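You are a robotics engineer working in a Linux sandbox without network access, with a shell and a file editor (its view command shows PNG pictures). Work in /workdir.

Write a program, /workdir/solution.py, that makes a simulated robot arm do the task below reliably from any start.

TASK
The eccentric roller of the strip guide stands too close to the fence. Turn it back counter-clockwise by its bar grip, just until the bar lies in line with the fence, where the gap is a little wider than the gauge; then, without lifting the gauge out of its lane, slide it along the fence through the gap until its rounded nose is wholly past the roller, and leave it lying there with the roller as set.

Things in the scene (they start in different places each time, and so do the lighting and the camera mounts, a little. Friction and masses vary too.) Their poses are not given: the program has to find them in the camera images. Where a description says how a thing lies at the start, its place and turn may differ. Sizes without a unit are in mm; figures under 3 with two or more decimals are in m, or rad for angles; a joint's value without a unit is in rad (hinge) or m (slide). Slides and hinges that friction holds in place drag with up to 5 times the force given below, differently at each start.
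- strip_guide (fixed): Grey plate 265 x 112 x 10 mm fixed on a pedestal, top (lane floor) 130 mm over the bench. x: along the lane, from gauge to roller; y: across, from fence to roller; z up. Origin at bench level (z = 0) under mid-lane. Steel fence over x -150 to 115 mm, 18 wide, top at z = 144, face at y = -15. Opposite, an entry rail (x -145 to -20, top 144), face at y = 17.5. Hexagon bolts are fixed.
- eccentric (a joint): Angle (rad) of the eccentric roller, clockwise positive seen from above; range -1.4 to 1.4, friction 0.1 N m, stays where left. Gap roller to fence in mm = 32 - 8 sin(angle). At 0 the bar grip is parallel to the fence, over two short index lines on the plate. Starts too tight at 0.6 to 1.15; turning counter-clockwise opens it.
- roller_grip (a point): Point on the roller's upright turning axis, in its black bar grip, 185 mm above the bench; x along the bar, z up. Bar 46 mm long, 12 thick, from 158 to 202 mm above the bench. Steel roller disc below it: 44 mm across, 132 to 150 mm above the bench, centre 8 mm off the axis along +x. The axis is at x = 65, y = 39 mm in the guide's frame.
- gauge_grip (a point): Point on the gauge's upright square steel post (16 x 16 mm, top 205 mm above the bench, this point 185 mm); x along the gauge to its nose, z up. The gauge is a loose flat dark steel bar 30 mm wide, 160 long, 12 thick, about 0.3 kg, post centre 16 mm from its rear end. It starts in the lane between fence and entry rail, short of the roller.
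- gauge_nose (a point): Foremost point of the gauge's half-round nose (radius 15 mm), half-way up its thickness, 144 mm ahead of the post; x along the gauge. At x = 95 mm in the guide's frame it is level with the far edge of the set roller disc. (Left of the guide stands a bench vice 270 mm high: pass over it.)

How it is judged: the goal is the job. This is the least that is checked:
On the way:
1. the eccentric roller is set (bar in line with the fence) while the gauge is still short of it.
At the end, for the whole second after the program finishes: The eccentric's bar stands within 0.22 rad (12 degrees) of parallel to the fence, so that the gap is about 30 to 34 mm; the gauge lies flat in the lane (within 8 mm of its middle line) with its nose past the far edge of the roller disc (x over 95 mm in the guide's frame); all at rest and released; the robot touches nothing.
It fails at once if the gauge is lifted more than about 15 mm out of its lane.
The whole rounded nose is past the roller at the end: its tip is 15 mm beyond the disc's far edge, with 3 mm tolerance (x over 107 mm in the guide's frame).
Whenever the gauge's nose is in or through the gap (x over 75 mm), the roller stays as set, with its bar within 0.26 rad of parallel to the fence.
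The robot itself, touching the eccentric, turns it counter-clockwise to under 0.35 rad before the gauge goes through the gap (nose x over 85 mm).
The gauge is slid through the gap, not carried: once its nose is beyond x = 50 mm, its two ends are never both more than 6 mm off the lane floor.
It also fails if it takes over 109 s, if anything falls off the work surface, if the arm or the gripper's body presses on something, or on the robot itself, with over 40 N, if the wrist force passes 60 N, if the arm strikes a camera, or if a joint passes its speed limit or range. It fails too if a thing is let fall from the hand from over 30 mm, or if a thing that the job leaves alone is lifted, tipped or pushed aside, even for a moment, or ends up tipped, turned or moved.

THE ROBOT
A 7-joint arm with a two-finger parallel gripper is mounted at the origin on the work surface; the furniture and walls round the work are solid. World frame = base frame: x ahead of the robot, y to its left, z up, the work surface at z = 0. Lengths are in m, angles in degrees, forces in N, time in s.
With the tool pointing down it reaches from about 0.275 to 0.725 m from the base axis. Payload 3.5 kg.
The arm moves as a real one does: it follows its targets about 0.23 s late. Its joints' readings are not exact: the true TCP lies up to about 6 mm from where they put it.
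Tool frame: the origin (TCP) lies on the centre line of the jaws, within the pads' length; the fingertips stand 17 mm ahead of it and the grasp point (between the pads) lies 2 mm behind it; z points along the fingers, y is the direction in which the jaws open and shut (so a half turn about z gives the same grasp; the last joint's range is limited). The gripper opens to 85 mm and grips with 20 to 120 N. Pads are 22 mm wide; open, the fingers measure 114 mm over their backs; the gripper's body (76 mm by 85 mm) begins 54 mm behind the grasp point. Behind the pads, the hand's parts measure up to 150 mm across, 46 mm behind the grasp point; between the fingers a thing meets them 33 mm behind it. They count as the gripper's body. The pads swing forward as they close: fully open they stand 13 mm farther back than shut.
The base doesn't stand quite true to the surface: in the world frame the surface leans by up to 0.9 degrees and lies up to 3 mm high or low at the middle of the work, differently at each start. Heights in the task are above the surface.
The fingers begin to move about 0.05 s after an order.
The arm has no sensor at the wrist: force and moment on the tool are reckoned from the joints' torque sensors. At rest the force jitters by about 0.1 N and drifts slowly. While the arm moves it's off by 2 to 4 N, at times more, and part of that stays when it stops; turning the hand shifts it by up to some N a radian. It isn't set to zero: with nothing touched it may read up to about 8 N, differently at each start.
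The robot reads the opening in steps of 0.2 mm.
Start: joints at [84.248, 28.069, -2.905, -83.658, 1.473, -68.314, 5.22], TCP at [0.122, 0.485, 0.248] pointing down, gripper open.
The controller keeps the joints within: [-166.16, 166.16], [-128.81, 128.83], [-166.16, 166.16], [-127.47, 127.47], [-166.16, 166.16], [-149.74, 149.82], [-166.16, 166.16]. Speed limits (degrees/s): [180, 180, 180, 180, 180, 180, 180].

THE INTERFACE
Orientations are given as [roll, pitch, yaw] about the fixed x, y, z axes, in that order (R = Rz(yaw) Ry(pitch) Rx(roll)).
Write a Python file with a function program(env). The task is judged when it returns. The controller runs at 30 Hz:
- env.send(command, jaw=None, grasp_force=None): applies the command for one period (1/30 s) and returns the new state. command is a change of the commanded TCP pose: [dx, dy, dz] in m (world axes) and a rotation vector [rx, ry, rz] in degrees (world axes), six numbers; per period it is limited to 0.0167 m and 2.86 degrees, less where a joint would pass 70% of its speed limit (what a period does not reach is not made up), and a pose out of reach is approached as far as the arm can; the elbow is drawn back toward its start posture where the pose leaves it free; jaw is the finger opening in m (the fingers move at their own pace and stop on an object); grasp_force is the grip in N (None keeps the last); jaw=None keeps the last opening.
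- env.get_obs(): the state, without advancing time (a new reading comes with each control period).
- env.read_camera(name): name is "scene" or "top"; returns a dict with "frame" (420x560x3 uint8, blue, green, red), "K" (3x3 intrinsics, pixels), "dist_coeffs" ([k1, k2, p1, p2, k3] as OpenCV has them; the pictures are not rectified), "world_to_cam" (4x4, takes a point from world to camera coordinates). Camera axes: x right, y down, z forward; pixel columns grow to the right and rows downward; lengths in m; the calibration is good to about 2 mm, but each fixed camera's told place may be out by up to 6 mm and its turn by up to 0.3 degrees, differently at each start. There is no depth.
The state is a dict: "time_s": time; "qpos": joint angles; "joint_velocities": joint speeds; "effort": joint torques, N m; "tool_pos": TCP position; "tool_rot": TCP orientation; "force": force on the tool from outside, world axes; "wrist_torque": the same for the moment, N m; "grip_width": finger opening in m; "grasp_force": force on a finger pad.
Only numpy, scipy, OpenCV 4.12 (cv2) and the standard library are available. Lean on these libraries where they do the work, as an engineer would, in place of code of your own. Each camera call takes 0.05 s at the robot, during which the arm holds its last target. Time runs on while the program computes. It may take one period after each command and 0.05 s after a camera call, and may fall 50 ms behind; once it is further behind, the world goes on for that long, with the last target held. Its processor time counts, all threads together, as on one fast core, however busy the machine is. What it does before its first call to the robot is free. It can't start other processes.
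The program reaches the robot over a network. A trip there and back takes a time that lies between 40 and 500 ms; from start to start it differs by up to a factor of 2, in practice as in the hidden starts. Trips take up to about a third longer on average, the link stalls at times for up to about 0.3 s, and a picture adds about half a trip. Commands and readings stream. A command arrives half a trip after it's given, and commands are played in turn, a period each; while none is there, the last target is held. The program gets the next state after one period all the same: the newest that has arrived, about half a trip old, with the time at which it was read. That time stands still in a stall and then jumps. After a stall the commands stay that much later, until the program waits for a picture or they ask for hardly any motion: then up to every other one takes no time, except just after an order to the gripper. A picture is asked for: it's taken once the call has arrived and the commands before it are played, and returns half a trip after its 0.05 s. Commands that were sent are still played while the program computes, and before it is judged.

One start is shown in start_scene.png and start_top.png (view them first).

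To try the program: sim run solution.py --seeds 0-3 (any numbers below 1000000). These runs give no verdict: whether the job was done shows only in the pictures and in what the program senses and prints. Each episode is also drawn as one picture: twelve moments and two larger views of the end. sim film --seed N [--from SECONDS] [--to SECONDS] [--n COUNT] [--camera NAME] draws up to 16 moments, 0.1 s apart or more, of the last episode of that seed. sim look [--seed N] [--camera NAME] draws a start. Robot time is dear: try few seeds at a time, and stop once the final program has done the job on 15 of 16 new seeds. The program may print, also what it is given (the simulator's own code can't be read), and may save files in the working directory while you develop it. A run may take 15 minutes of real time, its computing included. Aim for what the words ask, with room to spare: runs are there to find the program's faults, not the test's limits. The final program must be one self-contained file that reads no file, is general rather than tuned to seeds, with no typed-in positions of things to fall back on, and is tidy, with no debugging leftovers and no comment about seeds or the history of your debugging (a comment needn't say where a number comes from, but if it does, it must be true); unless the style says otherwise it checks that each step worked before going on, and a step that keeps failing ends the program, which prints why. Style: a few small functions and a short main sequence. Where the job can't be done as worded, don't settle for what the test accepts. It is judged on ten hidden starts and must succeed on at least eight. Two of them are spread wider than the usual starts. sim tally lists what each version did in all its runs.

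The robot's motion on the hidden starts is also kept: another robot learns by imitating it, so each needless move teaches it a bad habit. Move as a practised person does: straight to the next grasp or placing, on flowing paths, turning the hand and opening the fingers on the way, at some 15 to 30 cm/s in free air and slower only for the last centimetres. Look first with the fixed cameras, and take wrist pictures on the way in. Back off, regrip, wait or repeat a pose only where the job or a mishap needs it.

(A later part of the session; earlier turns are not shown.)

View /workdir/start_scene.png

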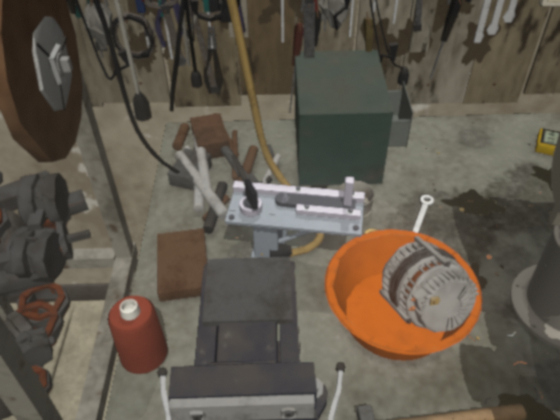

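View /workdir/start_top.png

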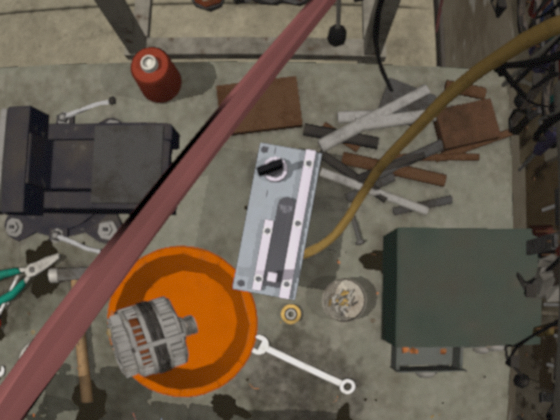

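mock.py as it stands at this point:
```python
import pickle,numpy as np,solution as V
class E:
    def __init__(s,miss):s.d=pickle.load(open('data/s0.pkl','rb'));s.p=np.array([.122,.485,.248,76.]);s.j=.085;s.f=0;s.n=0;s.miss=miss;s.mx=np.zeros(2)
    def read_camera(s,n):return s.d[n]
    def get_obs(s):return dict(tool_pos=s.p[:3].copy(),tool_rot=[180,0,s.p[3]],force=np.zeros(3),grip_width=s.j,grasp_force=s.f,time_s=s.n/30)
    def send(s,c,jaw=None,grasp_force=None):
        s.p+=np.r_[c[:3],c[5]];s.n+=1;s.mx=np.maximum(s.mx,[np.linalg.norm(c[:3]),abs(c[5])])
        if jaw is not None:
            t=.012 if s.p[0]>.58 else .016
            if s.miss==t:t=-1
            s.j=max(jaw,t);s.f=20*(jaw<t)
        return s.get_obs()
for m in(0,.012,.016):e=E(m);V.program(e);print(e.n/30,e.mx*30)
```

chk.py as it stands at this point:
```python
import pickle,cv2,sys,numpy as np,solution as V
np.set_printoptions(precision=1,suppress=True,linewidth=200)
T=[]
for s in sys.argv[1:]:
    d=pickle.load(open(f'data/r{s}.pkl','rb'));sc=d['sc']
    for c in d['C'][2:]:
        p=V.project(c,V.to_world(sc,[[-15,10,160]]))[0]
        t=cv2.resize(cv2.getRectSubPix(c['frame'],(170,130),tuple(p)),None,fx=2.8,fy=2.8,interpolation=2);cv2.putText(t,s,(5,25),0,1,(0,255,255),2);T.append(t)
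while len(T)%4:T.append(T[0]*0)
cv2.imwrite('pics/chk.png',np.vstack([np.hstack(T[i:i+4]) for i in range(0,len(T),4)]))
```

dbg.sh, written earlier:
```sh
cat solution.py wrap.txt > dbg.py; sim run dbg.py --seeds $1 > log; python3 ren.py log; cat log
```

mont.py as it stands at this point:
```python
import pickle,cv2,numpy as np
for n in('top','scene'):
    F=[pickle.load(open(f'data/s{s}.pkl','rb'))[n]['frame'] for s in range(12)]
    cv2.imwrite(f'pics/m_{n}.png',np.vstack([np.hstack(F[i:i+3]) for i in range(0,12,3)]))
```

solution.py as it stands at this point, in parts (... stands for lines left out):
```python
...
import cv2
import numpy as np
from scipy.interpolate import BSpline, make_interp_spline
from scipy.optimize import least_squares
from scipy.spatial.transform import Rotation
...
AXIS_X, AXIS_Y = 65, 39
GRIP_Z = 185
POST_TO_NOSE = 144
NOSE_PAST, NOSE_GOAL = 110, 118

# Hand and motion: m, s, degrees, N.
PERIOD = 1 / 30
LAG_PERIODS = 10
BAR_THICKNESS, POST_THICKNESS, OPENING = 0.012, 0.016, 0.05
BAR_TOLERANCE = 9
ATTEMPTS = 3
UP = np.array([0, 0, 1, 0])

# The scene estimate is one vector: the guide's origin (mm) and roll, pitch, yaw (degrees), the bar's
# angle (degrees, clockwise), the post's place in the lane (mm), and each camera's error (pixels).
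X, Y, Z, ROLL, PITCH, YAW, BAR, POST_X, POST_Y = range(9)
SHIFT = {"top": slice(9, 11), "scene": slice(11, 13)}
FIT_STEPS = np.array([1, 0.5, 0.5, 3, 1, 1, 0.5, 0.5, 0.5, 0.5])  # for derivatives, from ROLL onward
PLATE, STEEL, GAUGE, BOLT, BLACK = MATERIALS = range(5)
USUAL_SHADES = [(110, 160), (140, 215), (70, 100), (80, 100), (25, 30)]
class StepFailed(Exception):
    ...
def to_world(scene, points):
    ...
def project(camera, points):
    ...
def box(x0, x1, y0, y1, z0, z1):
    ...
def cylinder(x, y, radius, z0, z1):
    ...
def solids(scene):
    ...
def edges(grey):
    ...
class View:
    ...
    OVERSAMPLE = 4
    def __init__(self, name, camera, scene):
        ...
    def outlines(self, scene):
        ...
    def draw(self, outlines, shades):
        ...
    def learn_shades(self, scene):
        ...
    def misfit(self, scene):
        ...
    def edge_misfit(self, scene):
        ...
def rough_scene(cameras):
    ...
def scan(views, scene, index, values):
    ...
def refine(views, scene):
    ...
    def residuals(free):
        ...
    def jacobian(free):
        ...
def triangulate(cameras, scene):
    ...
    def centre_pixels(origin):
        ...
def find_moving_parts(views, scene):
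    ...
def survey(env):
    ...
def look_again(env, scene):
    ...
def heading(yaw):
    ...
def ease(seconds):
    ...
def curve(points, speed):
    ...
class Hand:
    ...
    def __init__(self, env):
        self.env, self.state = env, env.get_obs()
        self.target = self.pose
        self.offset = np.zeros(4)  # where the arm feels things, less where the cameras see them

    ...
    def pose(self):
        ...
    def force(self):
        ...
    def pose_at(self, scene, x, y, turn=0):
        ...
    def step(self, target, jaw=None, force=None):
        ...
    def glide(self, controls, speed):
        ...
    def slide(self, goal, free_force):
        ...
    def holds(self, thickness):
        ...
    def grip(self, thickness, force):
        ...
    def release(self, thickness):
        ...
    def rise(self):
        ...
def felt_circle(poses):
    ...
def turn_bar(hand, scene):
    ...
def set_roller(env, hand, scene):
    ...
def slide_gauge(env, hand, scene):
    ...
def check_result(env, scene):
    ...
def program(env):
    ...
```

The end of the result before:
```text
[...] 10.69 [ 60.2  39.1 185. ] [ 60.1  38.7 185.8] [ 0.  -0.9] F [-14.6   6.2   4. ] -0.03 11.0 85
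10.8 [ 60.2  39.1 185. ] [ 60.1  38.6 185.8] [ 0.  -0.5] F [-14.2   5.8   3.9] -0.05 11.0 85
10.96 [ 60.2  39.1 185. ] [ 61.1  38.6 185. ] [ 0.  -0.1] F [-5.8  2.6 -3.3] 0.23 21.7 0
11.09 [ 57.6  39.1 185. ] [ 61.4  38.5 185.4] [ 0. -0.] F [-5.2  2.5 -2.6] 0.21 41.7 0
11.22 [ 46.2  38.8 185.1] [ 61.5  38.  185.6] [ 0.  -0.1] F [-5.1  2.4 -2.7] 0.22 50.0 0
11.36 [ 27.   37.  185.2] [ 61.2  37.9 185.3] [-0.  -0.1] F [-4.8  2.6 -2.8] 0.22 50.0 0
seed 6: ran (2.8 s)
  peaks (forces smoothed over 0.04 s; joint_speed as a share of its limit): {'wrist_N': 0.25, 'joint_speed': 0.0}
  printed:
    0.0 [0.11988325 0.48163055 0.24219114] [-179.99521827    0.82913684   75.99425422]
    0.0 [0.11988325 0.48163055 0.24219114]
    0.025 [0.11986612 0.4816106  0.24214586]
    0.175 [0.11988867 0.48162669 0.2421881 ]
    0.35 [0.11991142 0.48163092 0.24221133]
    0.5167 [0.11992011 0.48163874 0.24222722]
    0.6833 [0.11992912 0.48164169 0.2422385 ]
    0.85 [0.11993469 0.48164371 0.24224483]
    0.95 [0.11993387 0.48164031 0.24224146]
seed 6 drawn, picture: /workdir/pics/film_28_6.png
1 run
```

```bash
cd /workdir; python3 - <<'E'
s=open('solution.py').read()
s=s.replace("        self.target = self.pose\n","        self.target = np.r_[START_TCP, self.pose[3]]\n")
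s=s.replace("LAG_PERIODS = 10\n","LAG_PERIODS = 10  # for the arm to catch up with its target\nSTART_TCP = (0.122, 0.485, 0.248)  # the controller's first target; the resting arm may sag from it\n")
open('solution.py','w').write(s)
E
cat > tv3.py <<'E'
import pickle,cv2,numpy as np,solution as V
from multiprocessing import Pool
np.set_printoptions(precision=1,suppress=True,linewidth=200)
class E:
    def __init__(s,d):s.d=d
    def read_camera(s,n):return s.d[n]
def f(s):
    r=np.random.default_rng(s);ld=lambda:pickle.load(open(f'data/s{s}.pkl','rb'));b=V.survey(E(ld()));o=[]
    for at in ([65,39,185],[-120,0,185],[-20,-20,140],[-40,15,140],[40,70,140]):
        d=ld();p=V.project(d['top'],V.to_world(b,[at]))[0];a=np.radians(r.uniform(5,40));u=np.array([np.sin(a),-np.cos(a)])*400
        im=d['top']['frame']=d['top']['frame'].copy()
        cv2.line(im,np.int32(p-u),np.int32(p+u),(75,75,130),28);p=p+[r.uniform(-13,13),0];cv2.line(im,np.int32(p-u/6),np.int32(p+u/6),(10,10,12),8)
        try:o.append((V.survey(E(d))-b)[:9])
        except Exception as e:print(s,at,e)
    return np.abs(o).max(0)
print(np.array(Pool(4).map(f,range(14))))
E
OMP_NUM_THREADS=1 python3 tv3.py; python3 mock.py; cat solution.py
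```

```text
[[1.3 0.6 0.  0.3 0.3 0.3 2.  0.6 1.1]
 [0.5 0.6 0.  0.2 0.2 0.2 3.5 0.1 1. ]
 [1.  5.9 0.2 1.5 0.6 0.6 2.6 0.7 1.4]
 [0.6 1.1 0.  0.3 0.1 0.1 2.7 0.5 1.5]
 [0.5 0.6 0.1 0.3 0.1 0.2 1.3 1.  1.3]
 [0.4 2.4 0.1 0.7 0.1 0.1 3.5 0.7 1.4]
 [1.9 1.  0.1 0.6 0.5 0.6 2.9 0.8 0.7]
 [0.8 1.4 0.  0.5 0.2 0.2 1.7 0.6 0.7]
 [0.8 0.9 0.  0.4 0.2 0.2 6.3 0.6 0.9]
 [0.7 0.7 0.1 0.3 0.2 0.2 5.7 0.5 0.3]
 [0.5 0.8 0.  0.3 0.2 0.1 0.7 1.  0.7]
 [1.5 3.  0.1 1.  1.  0.9 5.  0.8 0.6]
 [0.8 1.6 0.  0.5 0.2 0.2 0.8 0.8 1.1]
 [0.8 0.6 0.  0.2 0.3 0.3 2.  0.6 1.4]]
Stopped: the camera shows the bar 56 degrees off the fence and the nose at x = 32 mm.
13.2 [ 0.30469311 53.61126194]
Stopped: the bar could not be gripped and set in line with the fence.
22.5 [ 0.30469311 50.4457617 ]
Stopped: the roller did not stay as set.
14.366666666666667 [ 0.30469311 53.61126194]
"""Set the strip guide's eccentric roller, then slide the gauge through the gap."""
import cv2
import numpy as np
from scipy.interpolate import BSpline, make_interp_spline
from scipy.optimize import least_squares
from scipy.spatial.transform import Rotation

cv2.setNumThreads(1)

# Geometry in the guide's frame, mm.
AXIS_X, AXIS_Y = 65, 39
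GRIP_Z = 185
POST_TO_NOSE = 144
NOSE_PAST, NOSE_GOAL = 110, 118

# Hand and motion: m, s, degrees, N.
PERIOD = 1 / 30
LAG_PERIODS = 10  # for the arm to catch up with its target
START_TCP = (0.122, 0.485, 0.248)  # the controller's first target; the resting arm may sag from it
BAR_THICKNESS, POST_THICKNESS, OPENING = 0.012, 0.016, 0.05
BAR_TOLERANCE = 9
ATTEMPTS = 3
UP = np.array([0, 0, 1, 0])

# The scene estimate is one vector: the guide's origin (mm) and roll, pitch, yaw (degrees), the bar's
# angle (degrees, clockwise), the post's place in the lane (mm), and each camera's error (pixels).
X, Y, Z, ROLL, PITCH, YAW, BAR, POST_X, POST_Y = range(9)
SHIFT = {"top": slice(9, 11), "scene": slice(11, 13)}
FIT_STEPS = np.array([1, 0.5, 0.5, 3, 1, 1, 0.5, 0.5, 0.5, 0.5])  # for derivatives, from ROLL onward
PLATE, STEEL, GAUGE, BOLT, BLACK = MATERIALS = range(5)
USUAL_SHADES = [(110, 160), (140, 215), (70, 100), (80, 100), (25, 30)]


class StepFailed(Exception):
    """A step did not work; the message says why."""


# ---------------------------------------------------------------- seeing

def to_world(scene, points):
    """Guide frame (mm) to world frame (m)."""
    turn = Rotation.from_euler("xyz", scene[ROLL:YAW + 1], degrees=True)
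    return (turn.apply(points) + scene[:3]) / 1000


def project(camera, points):
    pose = np.asarray(camera["world_to_cam"])
    pixels, _ = cv2.projectPoints(points, cv2.Rodrigues(pose[:3, :3])[0], pose[:3, 3],
                                  np.asarray(camera["K"]), np.asarray(camera["dist_coeffs"]))
    return pixels[:, 0]


def box(x0, x1, y0, y1, z0, z1):
    return np.array([(x, y, z) for z in (z0, z1) for x in (x0, x1) for y in (y0, y1)], float)


def cylinder(x, y, radius, z0, z1):
    around = np.linspace(0, 4 * np.pi, 32, endpoint=False)
    return np.column_stack([x + radius * np.cos(around), y + radius * np.sin(around), np.repeat([z0, z1], 16)])


def solids(scene):
    """The guide's parts as (material, corners), in drawing order; a part's top corners come last."""
    x, y = scene[POST_X], scene[POST_Y]
    turn = Rotation.from_euler("z", -scene[BAR], degrees=True)
    axis = np.array([AXIS_X, AXIS_Y, 0])
    disc = axis + turn.apply([8, 0, 0])
    return [(PLATE, box(-150, 115, -44, 68, 120, 130)),
            (STEEL, box(-150, 115, -33, -15, 130, 144)),
            *[(BOLT, cylinder(at, -24, 4.5, 144, 147)) for at in (-125, -17, 91)],
            (GAUGE, np.insert(cylinder(x + 129, y, 15, 130, 142), 16, box(x - 16, x, y - 15, y + 15, 130, 142), 0)),
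            (STEEL, box(-145, -20, 17.5, 32.5, 130, 144)),
            *[(BOLT, cylinder(at, 25, 4.5, 144, 147)) for at in (-125, -40)],
            *[(BOLT, cylinder(*at, 6, 130, 134)) for at in ((-137, 55), (102, 58))],
            (STEEL, box(x - 8, x + 8, y - 8, y + 8, 142, 205)),
            (STEEL, cylinder(*disc[:2], 22, 132, 150)),
            (BOLT, cylinder(*disc[:2], 15, 150, 152)),
            (BLACK, axis + turn.apply(box(-23, 23, -6, 6, 158, 202)))]


def edges(grey):
    """Edge directions, of much the same strength in light and in shadow."""
    slope = np.array(np.gradient(np.log(grey + 10)))
    return slope / np.sqrt(np.sum(slope ** 2, axis=0) + 0.04 ** 2)


class View:
    """The patch of one picture round the guide, to be compared with drawings of the model."""
    OVERSAMPLE = 4

    def __init__(self, name, camera, scene):
        self.name, self.camera = name, camera
        corners = np.vstack([pixels for _, pixels in self.outlines(scene)])
        left, top, width, height = cv2.boundingRect(np.float32(corners))
        self.origin, self.size = np.array([left - 6, top - 6]), np.array([width + 12, height + 12])
        patch = cv2.getRectSubPix(camera["frame"], self.size, self.origin + (self.size - 1) / 2)
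        self.grey = np.float32(cv2.cvtColor(patch, cv2.COLOR_BGR2GRAY))
        self.edges = edges(self.grey)
        # A red cable may hang in front of the guide.
        self.hidden = cv2.dilate(np.uint8(patch[..., 2] > 1.25 * patch[..., 1] + 5), np.ones((5, 5))) > 0
        self.learn_shades(scene)

    def outlines(self, scene):
        materials, parts = zip(*solids(scene))
        pixels = project(self.camera, to_world(scene, np.vstack(parts))) + scene[SHIFT[self.name]]
        return list(zip(materials, np.split(pixels, np.cumsum([len(part) for part in parts]))))

    def draw(self, outlines, shades):
        """Draw the model with a (side, top) grey level for each material."""
        canvas = np.zeros(self.size[::-1] * self.OVERSAMPLE, np.uint8)
        for material, pixels in outlines:
            fine = np.int32(((pixels - self.origin + 0.5) * self.OVERSAMPLE - 0.5) * 16)
            for face, shade in zip((fine, fine[len(fine) // 2:]), shades[material]):
                cv2.fillConvexPoly(canvas, cv2.convexHull(face), float(shade), shift=4)
        return cv2.GaussianBlur(np.float32(cv2.resize(canvas, self.size, interpolation=cv2.INTER_AREA)), (5, 5), 0.9)

    def learn_shades(self, scene):
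        """Choose the pixels to compare and read each face's grey level off the picture."""
        outlines, count = self.outlines(scene), 2 * len(MATERIALS)
        cover = np.array([self.draw(outlines, 255 * one.reshape(-1, 2)) for one in np.eye(count)])
        self.used = (cover.sum(0) > 240) & ~self.hidden
        cover *= self.used
        self.shades = np.reshape([np.median(self.grey[face >= 0.85 * face.max()]) for face in cover], (-1, 2))

    def misfit(self, scene):
        """Grey level errors, the large ones (shadows, things in front) flattened."""
        error = (self.draw(self.outlines(scene), self.shades) - self.grey)[self.used] / 25
        return np.sign(error) * np.sqrt(np.log1p(error ** 2))

    def edge_misfit(self, scene):
        """How badly the model's edges match the picture's."""
        drawn = edges(self.draw(self.outlines(scene), USUAL_SHADES))
        return np.sum((drawn - self.edges)[:, self.used] ** 2)


def rough_scene(cameras):
    """Find the lane's bright and dark stripes in plan views of the area that the arm reaches."""
    cell, half = 4, 42
    xs, ys = np.arange(100, 950, cell), np.arange(-600, 400, cell)
    grid = np.stack(np.meshgrid(xs, ys, [142.0]), -1).reshape(-1, 3) / 1000
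    plan = 0
    for camera in cameras.values():
        pixels = np.float32(project(camera, grid)).reshape(len(ys), len(xs), 2)
        grey = cv2.remap(np.float32(camera["frame"].min(2)), pixels, None, cv2.INTER_LINEAR, None, cv2.BORDER_REPLICATE)
        plan = plan + cv2.GaussianBlur(grey, None, 1) - cv2.GaussianBlur(grey, None, 8)
    stripes = [(60, box(-150, 115, -44, 68, 0, 0)), (130, box(-150, 115, -33, -15, 0, 0)),
               (130, box(-145, -20, 18, 32, 0, 0)), (0, box(-135, 20, -12, 14, 0, 0)),
               (-40, cylinder(AXIS_X, AXIS_Y, 12, 0, 0))]
    matches = []
    for yaw in range(-90, 90, 3):
        template = np.zeros((2 * half + 1, 2 * half + 1), np.float32)
        for shade, corners in stripes:
            turned = Rotation.from_euler("z", yaw, degrees=True).apply(corners)[:, :2]
            cv2.fillConvexPoly(template, cv2.convexHull(np.int32((turned / cell + half) * 16)), shade, shift=4)
        template = cv2.GaussianBlur(template, None, 1) - cv2.GaussianBlur(template, None, 8)
        _, score, _, (column, row) = cv2.minMaxLoc(cv2.matchTemplate(plan, template, cv2.TM_CCOEFF_NORMED))
        matches.append((score, xs[column + half], ys[row + half], yaw))
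    scene = np.zeros(ROLL + len(FIT_STEPS))
    score, scene[X], scene[Y], scene[YAW] = max(matches)
    if score < 0.35:
        raise StepFailed("the strip guide is not to be seen")
    scene[BAR], scene[POST_X] = 50, -120  # for the first drawing only; both are searched for next
    return scene


def scan(views, scene, index, values):
    """Set one unknown to the value that fits the pictures best."""
    trials = np.tile(scene, (len(values), 1))
    trials[:, index] = values
    return min(trials, key=lambda trial: sum(view.edge_misfit(trial) for view in views))


def refine(views, scene):
    """Fit everything but the origin to the pictures; the cameras' shifts stand in for that."""
    def residuals(free):
        trial = np.r_[scene[:ROLL], free]
        return np.concatenate([view.misfit(trial) for view in views] + [4 * trial[[ROLL, PITCH]]])

    def jacobian(free):
        return np.transpose([residuals(free + s) - residuals(free - s) for s in np.diag(FIT_STEPS / 2)]) / FIT_STEPS
    return np.r_[scene[:ROLL], least_squares(residuals, scene[ROLL:], jacobian, max_nfev=6).x]


def triangulate(cameras, scene):
    """Move the origin so that it explains as much of the cameras' shifts as it can."""
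    def centre_pixels(origin):
        centre = to_world(np.r_[origin, scene[ROLL:]], [[0, 0, 150]])
        return np.concatenate([project(cameras[name], centre)[0] for name in SHIFT])
    seen = centre_pixels(scene[:ROLL]) + scene[POST_Y + 1:]
    origin = least_squares(lambda origin: np.r_[seen - centre_pixels(origin), origin[Z]], scene[:ROLL]).x
    return np.r_[origin, scene[ROLL:POST_Y + 1], seen - centre_pixels(origin)]


def find_moving_parts(views, scene):
    scene = scan(views, scene, BAR, np.arange(-80, 81, 2))
    return scan(views, scene, POST_X, np.arange(-150, 10, 1.5))


def survey(env):
    """Find the guide, the bar's angle and the gauge with both cameras."""
    cameras = {name: env.read_camera(name) for name in SHIFT}
    scene = rough_scene(cameras)
    scene = triangulate(cameras, refine([View(*item, scene) for item in cameras.items()], scene))
    views = [View(*item, scene) for item in cameras.items()]
    return triangulate(cameras, refine(views, find_moving_parts(views, scene)))


def look_again(env, scene):
    """Update the bar and the gauge from the slanting camera, which sees in under the hand."""
    return find_moving_parts([View("scene", env.read_camera("scene"), scene)], scene)


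# ---------------------------------------------------------------- moving

def heading(yaw):
    return np.array([np.cos(np.radians(yaw)), np.sin(np.radians(yaw)), 0, 0])


def ease(seconds):
    """Progress from 0 to 1, one value a period, with a gentle start and stop."""
    return (1 - np.cos(np.linspace(0, np.pi, int(seconds / PERIOD) + 1))) / 2


def curve(points, speed):
    """Poses, one a period, along a Bezier curve at about the given mean speed."""
    path = BSpline(np.repeat([0, 1], len(points)), points, len(points) - 1)(np.linspace(0, 1, 200))
    along = np.r_[0, np.cumsum(np.linalg.norm(np.diff(path[:, :3], axis=0), axis=1))]
    return list(make_interp_spline(along / along[-1], path, k=1)(ease(0.4 + along[-1] / speed)))


class Hand:
    """The gripper, pointing down. Poses are [x, y, z, yaw]."""

    def __init__(self, env):
        self.env, self.state = env, env.get_obs()
        self.target = np.r_[START_TCP, self.pose[3]]
        self.offset = np.zeros(4)  # where the arm feels things, less where the cameras see them

    @property
    def pose(self):
        return np.r_[self.state["tool_pos"], self.state["tool_rot"][2]]

    @property
    def force(self):
        return np.array(self.state["force"])

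    def pose_at(self, scene, x, y, turn=0):
        """The pose for gripping at a place on the guide."""
        return np.r_[to_world(scene, [x, y, GRIP_Z]), scene[YAW] + turn] + self.offset

    def step(self, target, jaw=None, force=None):
        change, self.target = target - self.target, target
        self.state = self.env.send([*change[:3], 0, 0, change[3]], jaw=jaw, grasp_force=force)

    def glide(self, controls, speed):
        """Move the open hand through free air; stop if it meets something."""
        free_force = self.force
        for pose in curve([self.target, *controls], speed):
            self.step(pose, OPENING)
            if np.linalg.norm(self.force - free_force) > 35:
                raise StepFailed("the hand met an obstacle")

    def slide(self, goal, free_force):
        """Push the held thing along its floor, easing off the downward load; give up if it jams."""
        relief = 0
        for pose in curve([self.target, goal], 0.08) + [goal] * LAG_PERIODS:
            load = self.force - free_force
            if np.linalg.norm(load[:2]) > 30:
                return
            relief += 0.1 * (np.clip(0.0003 * (load[2] - 3), 0, 0.0025) - relief)
            self.step(pose + relief * UP)

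    def holds(self, thickness):
        return abs(self.state["grip_width"] - thickness) < 0.003 and self.state["grasp_force"] > 12

    def grip(self, thickness, force):
        """Close softly, going along where a pad's touch pulls the springy arm. Returns whether it holds."""
        for jaw in OPENING * np.exp(-np.arange(0, 4, PERIOD) / 0.8):
            pull = (self.pose - self.target) * [1, 1, 0, 0] * (self.state["grasp_force"] > 1)
            self.step(self.target + 0.3 * pull, jaw, 20 if jaw > thickness / 2 else force)
            if self.holds(thickness):
                self.step(self.target, 0, force)
                return True
        return False

    def release(self, thickness):
        """Open the fingers. Returns the pose at which the thing was let go, or None if it was not held."""
        last_held = None
        for _ in range(int(3 / PERIOD)):
            if self.holds(thickness):
                last_held = self.pose
            elif self.state["grip_width"] > thickness + 0.005 and self.state["grasp_force"] < 1:
                return last_held
            self.step(self.target, OPENING)
        raise StepFailed("the fingers do not come free")

    def rise(self):
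        self.glide([self.target + 0.08 * UP], 0.2)


# ---------------------------------------------------------------- the job

def felt_circle(poses):
    """Centre and signed radius of the circle on which the bar, gripped off its axis, leads the hand."""
    rows = [np.c_[np.eye(2), heading(pose[3])[:2]] for pose in poses]
    places = [pose[:2] for pose in poses]
    # The last row holds the radius near zero until the hand has turned enough to tell.
    fit = np.linalg.lstsq(np.vstack(rows + [[0, 0, 0.15]]), np.hstack(places + [0]), rcond=None)[0]
    return fit[:2], fit[2]


def turn_bar(hand, scene):
    """Turn the gripped bar into line with the fence, and learn from it where its axis really is."""
    start, felt = hand.target[3], []
    for share in np.r_[ease(0.5 + abs(scene[YAW] - start) / 50), np.ones(LAG_PERIODS)]:
        felt.append(hand.pose)
        centre, radius = felt_circle(felt)
        yaw = start + share * (scene[YAW] - start)
        place = centre + radius * heading(yaw)[:2]
        hand.step(np.r_[0.75 * hand.target[:2] + 0.25 * place, hand.target[2], yaw])
    hand.offset[:2] += centre - hand.pose_at(scene, AXIS_X, AXIS_Y)[:2]


def set_roller(env, hand, scene):
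    """Arch over the vice to the bar and set it; ends with the open hand round the bar."""
    for _ in range(ATTEMPTS):
        bar = hand.pose_at(scene, AXIS_X, AXIS_Y, -scene[BAR])
        hand.glide([0.8 * hand.target + 0.2 * bar + 0.13 * UP, bar + 0.16 * UP, bar + 0.12 * UP, bar], 0.21)
        if hand.grip(BAR_THICKNESS, 80):
            turn_bar(hand, scene)
        left_at = hand.release(BAR_THICKNESS)
        if left_at is not None and abs(left_at[3] - scene[YAW]) < BAR_TOLERANCE / 2:
            return
        hand.rise()
        scene = look_again(env, scene)
    raise StepFailed("the bar could not be gripped and set in line with the fence")


def slide_gauge(env, hand, scene):
    """Go from the bar to the gauge's post, slide the gauge through the gap, let go and rise."""
    post, ahead = hand.pose_at(scene, scene[POST_X], scene[POST_Y]), heading(scene[YAW])
    # The jaws open across the lane, so they pass off the bar and round the post on the level.
    hand.glide([hand.target - 0.09 * ahead, post + 0.09 * ahead, post], 0.2)
    for _ in range(ATTEMPTS):
        free_force = hand.force
        held = hand.grip(POST_THICKNESS, 25)
        taken_at = hand.pose
        if held:
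            # Leaning a little on the fence keeps the gauge off the roller.
            hand.slide(hand.pose_at(scene, NOSE_GOAL - POST_TO_NOSE, y=-1, turn=-0.5), free_force)
        left_at = hand.release(POST_THICKNESS)
        hand.rise()
        if left_at is not None and scene[POST_X] + POST_TO_NOSE + 1000 * (left_at - taken_at) @ ahead > NOSE_PAST:
            return
        scene = look_again(env, scene)
        if abs(scene[BAR]) > BAR_TOLERANCE:
            raise StepFailed("the roller did not stay as set")
        post = hand.pose_at(scene, scene[POST_X], scene[POST_Y])
        hand.glide([post + 0.08 * UP, post + 0.06 * UP, post], 0.15)
    raise StepFailed("the gauge could not be slid past the roller")


def check_result(env, scene):
    scene = look_again(env, scene)
    nose = scene[POST_X] + POST_TO_NOSE
    seen = f"the camera shows the bar {scene[BAR]:.0f} degrees off the fence and the nose at x = {nose:.0f} mm"
    if abs(scene[BAR]) > BAR_TOLERANCE or nose < NOSE_PAST:
        raise StepFailed(seen)
    print(f"Done: {seen}.")


def program(env):
    try:
        scene = survey(env)
        hand = Hand(env)
        set_roller(env, hand, scene)
        slide_gauge(env, hand, scene)
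        check_result(env, scene)
    except StepFailed as reason:
        print(f"Stopped: {reason}.")
```

```bash
cd /workdir; sed -i 's|< BAR_TOLERANCE / 2|< BAR_FELT_TOLERANCE|; s|^BAR_TOLERANCE = 9|BAR_FELT_TOLERANCE, BAR_SEEN_TOLERANCE = 6, 9|; s|> BAR_TOLERANCE|> BAR_SEEN_TOLERANCE|' solution.py; python3 mock.py >/dev/null && sim run solution.py --seeds 100-107
```

```text
seed 100: ran (19.86 s, 1.08 s of it while the program computed)
  peaks (forces smoothed over 0.04 s; joint_speed as a share of its limit): {'wrist_N': 23.08, 'joint_speed': 0.28}
  printed:
    Done: the camera shows the bar 4 degrees off the fence and the nose at x = 120 mm.
seed 101: ran (19.61 s, 0.94 s of it while the program computed)
  peaks (forces smoothed over 0.04 s; joint_speed as a share of its limit): {'wrist_N': 14.21, 'joint_speed': 0.29}
  printed:
    Done: the camera shows the bar -2 degrees off the fence and the nose at x = 120 mm.
seed 102: ran (20.51 s, 1.0 s of it while the program computed)
  peaks (forces smoothed over 0.04 s; joint_speed as a share of its limit): {'wrist_N': 21.45, 'joint_speed': 0.29}
  printed:
    Done: the camera shows the bar 6 degrees off the fence and the nose at x = 118 mm.
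seed 103: ran (19.41 s, 0.82 s of it while the program computed)
  peaks (forces smoothed over 0.04 s; joint_speed as a share of its limit): {'wrist_N': 17.34, 'joint_speed': 0.29}
  printed:
    Done: the camera shows the bar -2 degrees off the fence and the nose at x = 118 mm.
seed 104: ran (19.37 s, 0.82 s of it while the program computed)
  peaks (forces smoothed over 0.04 s; joint_speed as a share of its limit): {'wrist_N': 16.79, 'joint_speed': 0.28}
  printed:
    Done: the camera shows the bar 0 degrees off the fence and the nose at x = 118 mm.
seed 105: ran (20.12 s, 0.89 s of it while the program computed)
  peaks (forces smoothed over 0.04 s; joint_speed as a share of its limit): {'wrist_N': 21.47, 'joint_speed': 0.26}
  printed:
    Stopped: the camera shows the bar 38 degrees off the fence and the nose at x = 8 mm.
seed 106: ran (18.76 s, 0.92 s of it while the program computed)
  peaks (forces smoothed over 0.04 s; joint_speed as a share of its limit): {'wrist_N': 17.88, 'joint_speed': 0.27}
  printed:
    Done: the camera shows the bar 4 degrees off the fence and the nose at x = 118 mm.
seed 107: ran (19.79 s, 0.92 s of it while the program computed)
  peaks (forces smoothed over 0.04 s; joint_speed as a share of its limit): {'wrist_N': 20.51, 'joint_speed': 0.27}
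  printed:
    Done: the camera shows the bar -2 degrees off the fence and the nose at x = 120 mm.
seed 100 drawn, picture: /workdir/pics/film_36_100.png
seed 101 drawn, picture: /workdir/pics/film_36_101.png
seed 102 drawn, picture: /workdir/pics/film_36_102.png
seed 103 drawn, picture: /workdir/pics/film_36_103.png
seed 104 drawn, picture: /workdir/pics/film_36_104.png
seed 105 drawn, picture: /workdir/pics/film_36_105.png
seed 106 drawn, picture: /workdir/pics/film_36_106.png
seed 107 drawn, picture: /workdir/pics/film_36_107.png
8 run
```

View /workdir/pics/film_36_105.png

View /workdir/pics/film_36_102.png

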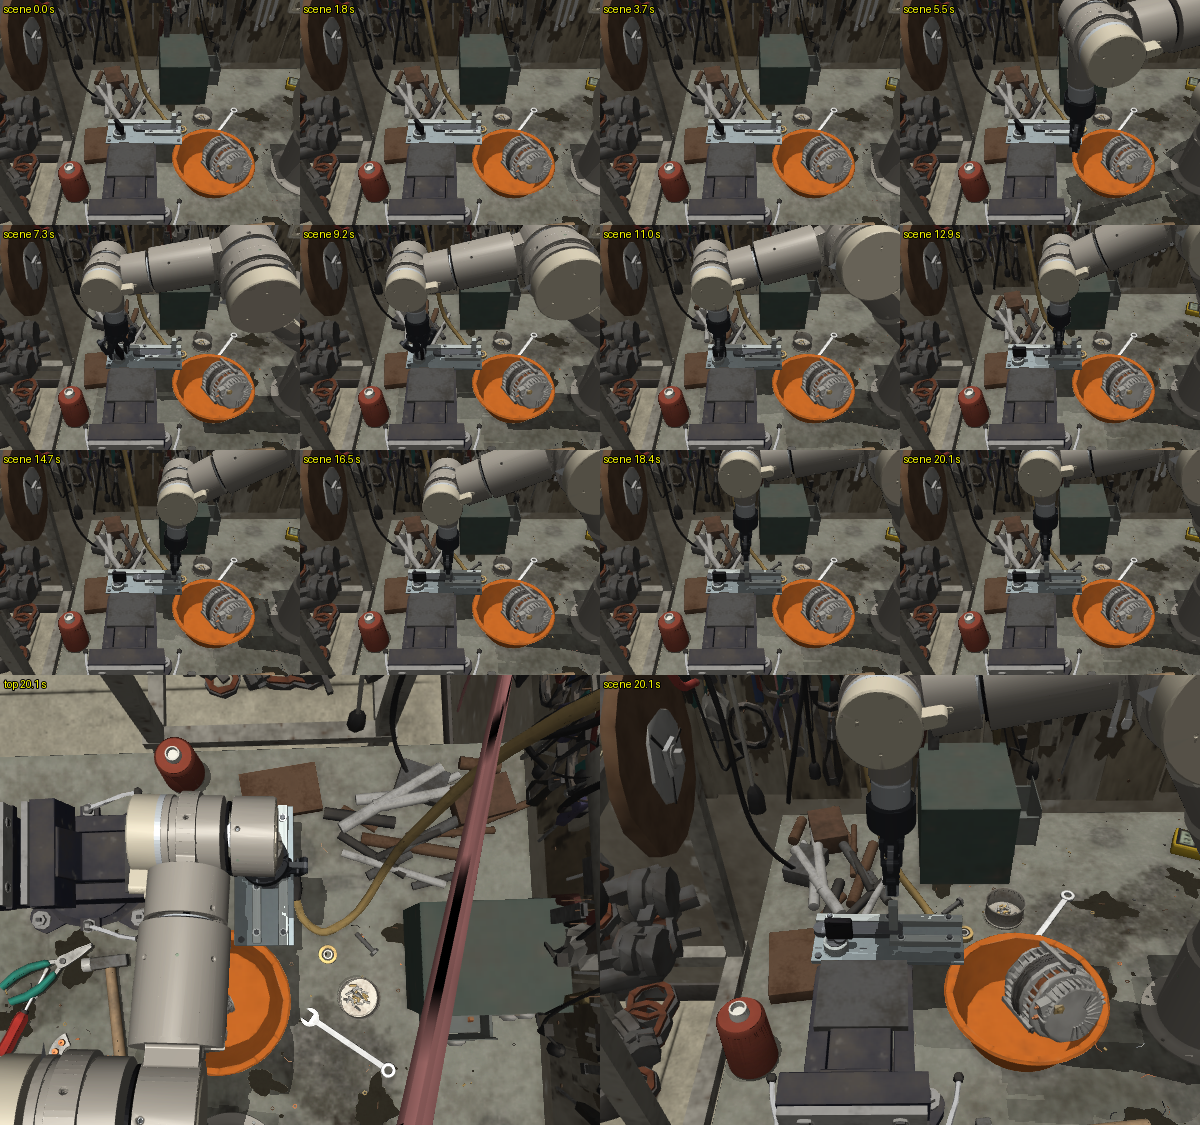

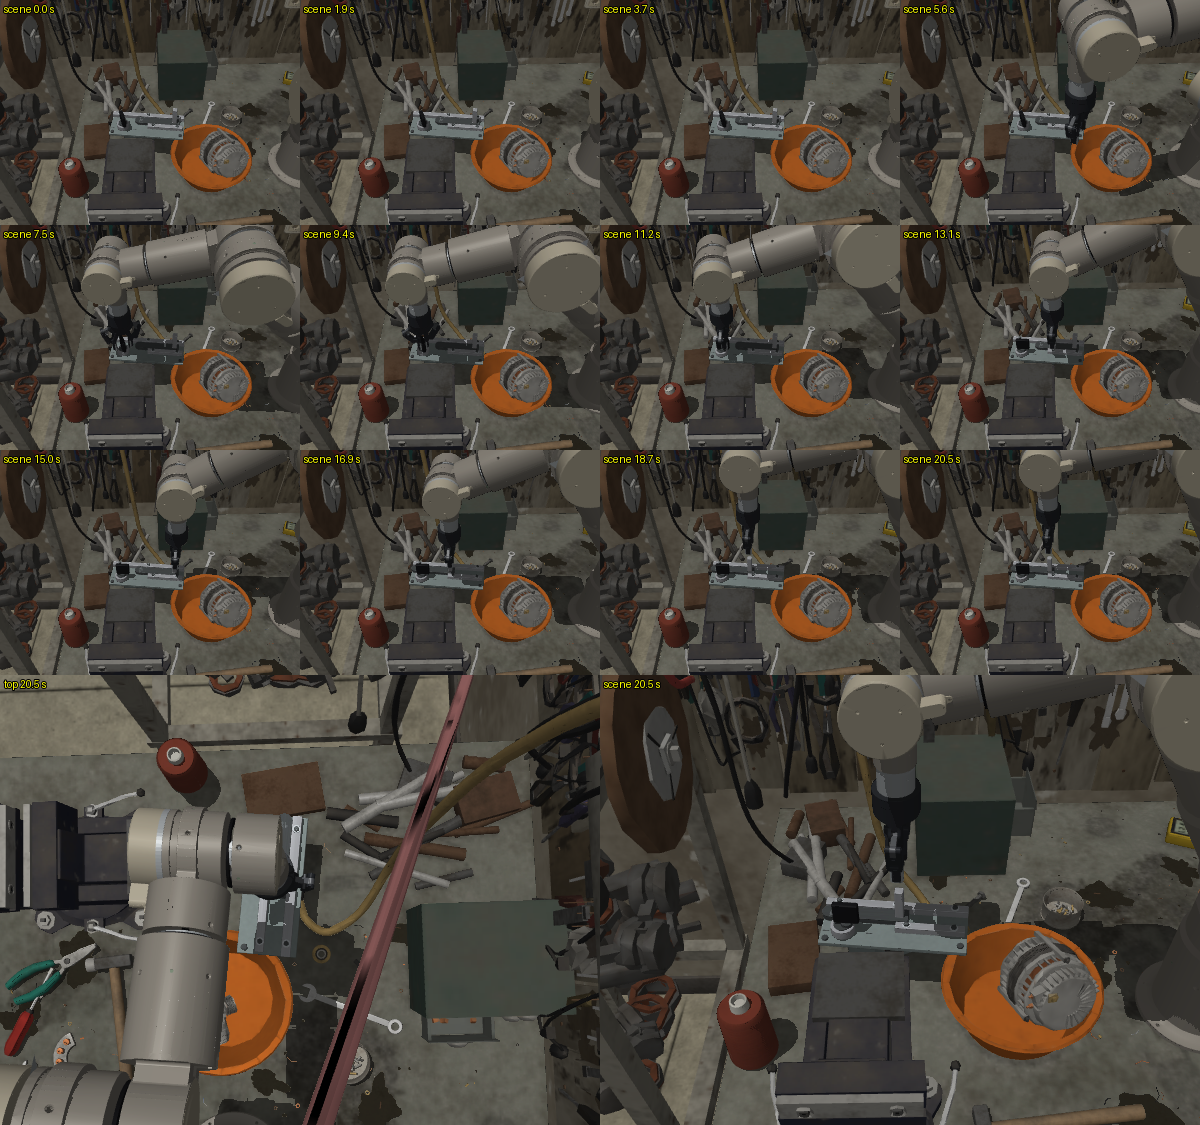

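```bash
cd /workdir; sh dbg.sh 102,105; cat > tv4.py <<'E'
import pickle,numpy as np,solution as V,cv2
np.set_printoptions(precision=1,suppress=True,linewidth=200)
for s in (0,1,2,6,9,11,102,105):
    d=pickle.load(open(f'data/r{s}.pkl','rb'));o=[]
    for c in d['C'][1:3]:
      for init in(d['sc'][6:8],(0,-26)):
        sc=d['sc'].copy();sc[6:8]=init;v=V.View('scene',c,sc);o.append(V.find_moving_parts([v],sc)[6:8])
    print(s,d['sc'][6:8],*o)
E
python3 tv4.py; python3 chk.py 102 105
```

View /workdir/pics/chk.png

```text
seed 102: ran (25.78 s, 1.77 s of it while the program computed)
  peaks (forces smoothed over 0.04 s; joint_speed as a share of its limit): {'wrist_N': 21.45, 'joint_speed': 0.29}
  printed:
    [ 566.2 -108.9   -0.    -0.1    0.3   -6.7   68.  -115.2    0.2    0.1   -1.9    2.     0.2]
    offset [ 0.2 -8.3  0.   0. ]
    Done: the camera shows the bar 6 degrees off the fence and the nose at x = 118 mm.
    END bar 2.8 nose 116.7 y -1.5
    ID 65631706
seed 105: ran (25.47 s, 1.65 s of it while the program computed)
  peaks (forces smoothed over 0.04 s; joint_speed as a share of its limit): {'wrist_N': 21.47, 'joint_speed': 0.26}
  printed:
    [ 585.3  -91.2    0.7    0.2    0.4   -1.8   53.5 -120.5   -0.    -1.3   -1.1    1.2   -1.7]
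    offset [-0.2 -9.6  0.   0. ]
    Stopped: the camera shows the bar 38 degrees off the fence and the nose at x = 8 mm.
    END bar -7.9 nose 117.1 y 4.4
    ID 66355202
seed 102 drawn, picture: /workdir/pics/film_38_102.png
seed 105 drawn, picture: /workdir/pics/film_38_105.png
2 run
0 [  53.5 -112.4] [  56.  -112.5] [  54.  -112.5] [  2. -24.] [  2. -24.]
1 [  55.9 -122.4] [  58.  -121.5] [  56.  -121.5] [ -4. -27.] [ -4.  -25.5]
2 [  46.1 -116.3] [  44.  -115.5] [  44.  -115.5] [  2.  -25.5] [  2.  -25.5]
6 [  58.9 -110.2] [  60.  -109.5] [  58.  -109.5] [ -2.  -25.5] [ -2. -24.]
9 [  39.3 -114.6] [  44. -114.] [  40. -114.] [  0. -24.] [  0. -24.]
11 [  64.6 -124.4] [  62. -126.] [  62. -126.] [ -4. -27.] [ -4.  -25.5]
102 [  68.  -115.2] [  66. -114.] [  66. -114.] [  6.  -25.5] [  6. -24.]
105 [  53.5 -120.5] [  58.  -145.5] [  58.  -145.5] [  38.  -136.5] [  34.  -136.5]
```

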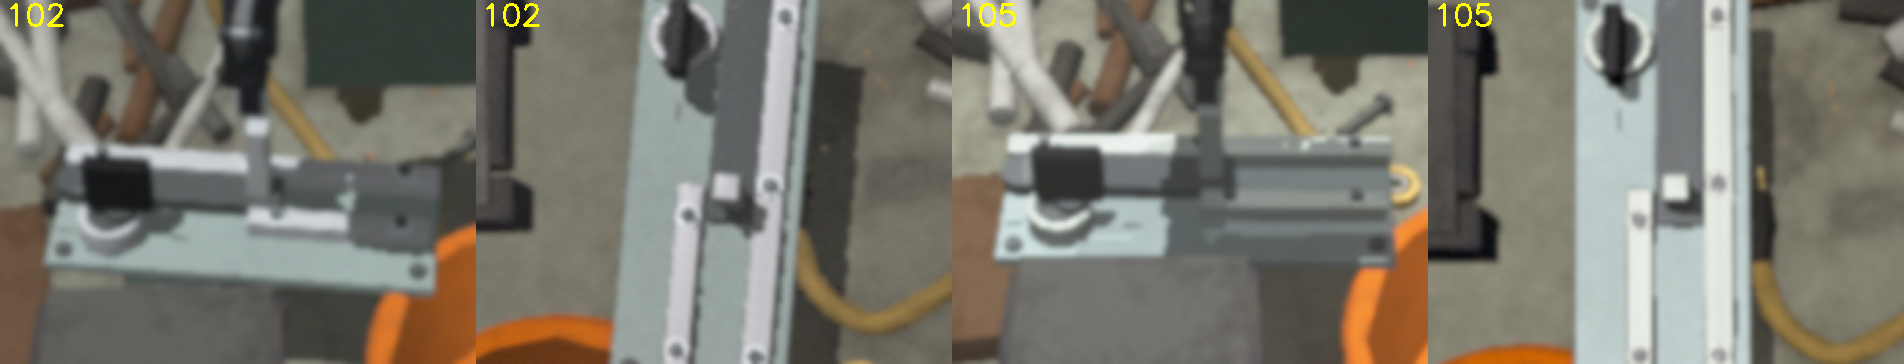

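```bash
cd /workdir; python3 - <<'E'
s=open('solution.py').read()
s=s.replace("    OVERSAMPLE = 4\n","    OVERSAMPLE, MARGIN = 4, 12\n")
s=s.replace("self.origin, self.size = np.array([left - 6, top - 6]), np.array([width + 12, height + 12])","self.origin, self.size = np.array([left, top]) - self.MARGIN, np.array([width, height]) + 2 * self.MARGIN")
s=s.replace('''[:, self.used] ** 2)
''','''[:, self.used] ** 2)

    def best_shift(self, scene):
        """The shift, in whole pixels, that best lays the model's edges on the picture's."""
        drawn = edges(self.draw(self.outlines(scene), USUAL_SHADES)) * self.used
        inner = slice(self.MARGIN, -self.MARGIN)
        scores = cv2.matchTemplate(np.dstack(self.edges), np.dstack(drawn)[inner, inner], cv2.TM_CCORR)
        return np.array(cv2.minMaxLoc(scores)[3]) - self.MARGIN
''')
s=s.replace('''    scene = rough_scene(cameras)
''','''    scene = rough_scene(cameras)
    for name, camera in cameras.items():
        scene[SHIFT[name]] = View(name, camera, scene).best_shift(scene)
''')
open('solution.py','w').write(s)
E
cat > tv5.py <<'E'
import pickle,copy,numpy as np,solution as V
from multiprocessing import Pool
np.set_printoptions(precision=1,suppress=True,linewidth=200)
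class E:
    def __init__(s,d):s.d=d
    def read_camera(s,n):return s.d[n]
def f(s):
    end=''
    if s<14:d=pickle.load(open(f'data/s{s}.pkl','rb'))
    else:C=pickle.load(open(f'data/r{s}.pkl','rb'))['C'];d=dict(top=C[0],scene=C[1])
    b=V.survey(E(d));r=np.random.default_rng(s);o=[]
    if s>14:end=V.look_again(E(dict(scene=C[2])),b)[6:8]
    for k in range(5):
        e=copy.deepcopy(d)
        for n in V.SHIFT:e[n]['world_to_cam'][:2,3]+=r.uniform(-.008,.008,2)
        try:o.append((V.survey(E(e))-b)[3:9])
        except V.StepFailed as x:print(s,x)
    return f'{s} {b} {np.abs(o).max(0)} {end}'
print('\n'.join(Pool(4).map(f,[*range(14),102,105])))
E
export OMP_NUM_THREADS=1; python3 tv5.py; python3 tv3.py
```

```text
0 [ 556.4 -240.     0.2    0.4    0.6  -14.4   53.8 -112.6   -0.3   -0.1   -2.5    3.    -0.3] [0.1 0.1 0.  0.8 0.1 0.1] 
1 [ 652.5 -130.8   -0.3    0.7    0.6   10.1   55.3 -122.4    1.4    0.5    2.1   -2.3    0.5] [0.5 0.1 0.1 1.3 0.2 0.5] 
2 [ 576.  -122.9   -1.1    0.4    0.1  -12.3   45.2 -116.6    0.5    2.    -1.7    1.8    3.1] [0.4 0.2 0.1 2.  0.3 0.1] 
3 [ 614.3 -191.8   -0.5   -0.6   -0.8    0.5   59.7 -126.7   -0.1    0.8    0.8   -0.9    1.2] [0.2 0.1 0.1 1.  0.4 0.1] 
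4 [ 586.9 -197.     0.5   -0.6    0.9  -12.5   63.2 -116.4    0.4   -0.9    1.4   -1.7   -1.8] [0.3 0.1 0.  0.7 0.2 0.2] 
5 [ 577.9 -171.6   -0.     0.2    0.4   -7.2   41.2 -127.8    0.    -0.1    1.8   -2.    -0.3] [0.3 0.1 0.1 1.2 0.2 0.1] 
6 [ 540.5 -168.5   -0.    -0.5    0.7   -4.7   59.  -110.2   -0.2   -0.1    1.2   -1.4   -0.1] [0.3 0.  0.  1.2 0.1 0.1] 
7 [ 556.8 -132.8   -0.2    0.1   -0.3   -8.6   61.9 -123.3    0.1    0.4   -1.5    1.7    0.8] [0.5 0.1 0.1 0.3 0.3 0.1] 
8 [ 634.6 -129.1   -0.2   -0.4    0.3    5.8   41.1 -111.8    0.1    0.3    1.7   -1.8    0.2] [0.1 0.2 0.1 2.  0.2 0. ] 
9 [ 637.3 -102.7   -0.5   -0.3    0.9    5.4   37.8 -114.6    0.4    1.    -2.6    2.8    1.7] [0.3 0.1 0.1 1.4 0.1 0.1] 
10 [ 620.7 -100.3   -0.1    0.1    0.3  -10.5   51.6 -118.6    0.4    0.2   -0.1    0.1    0.3] [0.2 0.1 0.1 0.3 0.1 0.1] 
11 [ 616.7 -162.2   -0.3   -0.3   -0.2  -13.8   64.7 -124.6    0.4    0.3    1.2   -1.4    0.5] [0.2 0.1 0.1 0.6 0.3 0.2] 
12 [ 636.7 -154.9    0.5   -0.4   -0.6  -10.    63.9 -121.8    0.3   -0.9   -0.2    0.1   -1.5] [0.2 0.1 0.  0.6 0.2 0.1] 
13 [ 606.6 -200.7    0.2    0.     0.4   -7.8   65.4 -127.5    0.1   -0.2   -1.7    2.    -0.2] [0.3 0.1 0.1 0.4 0.2 0.2] 
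102 [ 566.3 -108.8   -0.    -0.     0.2   -6.7   68.  -115.1    0.2    0.1   -1.9    2.1    0.2] [0.2 0.2 0.1 0.9 0.3 0. ] [  6.  -25.5]
105 [ 583.7  -95.2    1.8    0.     1.    -1.7   57.  -121.1    0.4   -3.2   -1.1    1.3   -4.6] [0.3 0.2 0.2 0.7 0.3 0.3] [  0.  -25.5]
[[0.9 1.7 0.  0.4 0.3 0.3 1.9 0.5 1.3]
 [0.4 0.5 0.  0.3 0.2 0.2 4.9 0.4 0.2]
 [1.1 1.1 0.1 0.6 0.4 0.4 2.1 0.9 0.9]
 [0.6 0.9 0.  0.4 0.1 0.2 3.  0.8 1.4]
 [0.3 0.6 0.1 0.4 0.2 0.1 1.7 1.  0.8]
 [0.5 0.8 0.  0.3 0.2 0.2 2.6 0.5 1.2]
 [1.9 0.5 0.1 0.4 0.5 0.5 2.6 0.9 0.6]
 [0.4 0.8 0.  0.3 0.1 0.1 1.6 0.5 0.7]
 [0.7 0.9 0.  0.4 0.1 0.2 4.2 0.6 0.9]
 [0.6 1.2 0.  0.4 0.3 0.1 6.9 0.5 0.3]
 [0.3 0.6 0.  0.3 0.1 0.1 0.8 1.  0.6]
 [1.8 2.  0.  0.8 0.5 0.5 1.9 1.5 1. ]
 [0.7 2.8 0.1 0.8 0.2 0.2 1.6 0.8 1.4]
 [0.9 0.6 0.  0.4 0.3 0.3 1.9 0.5 1.4]]
```

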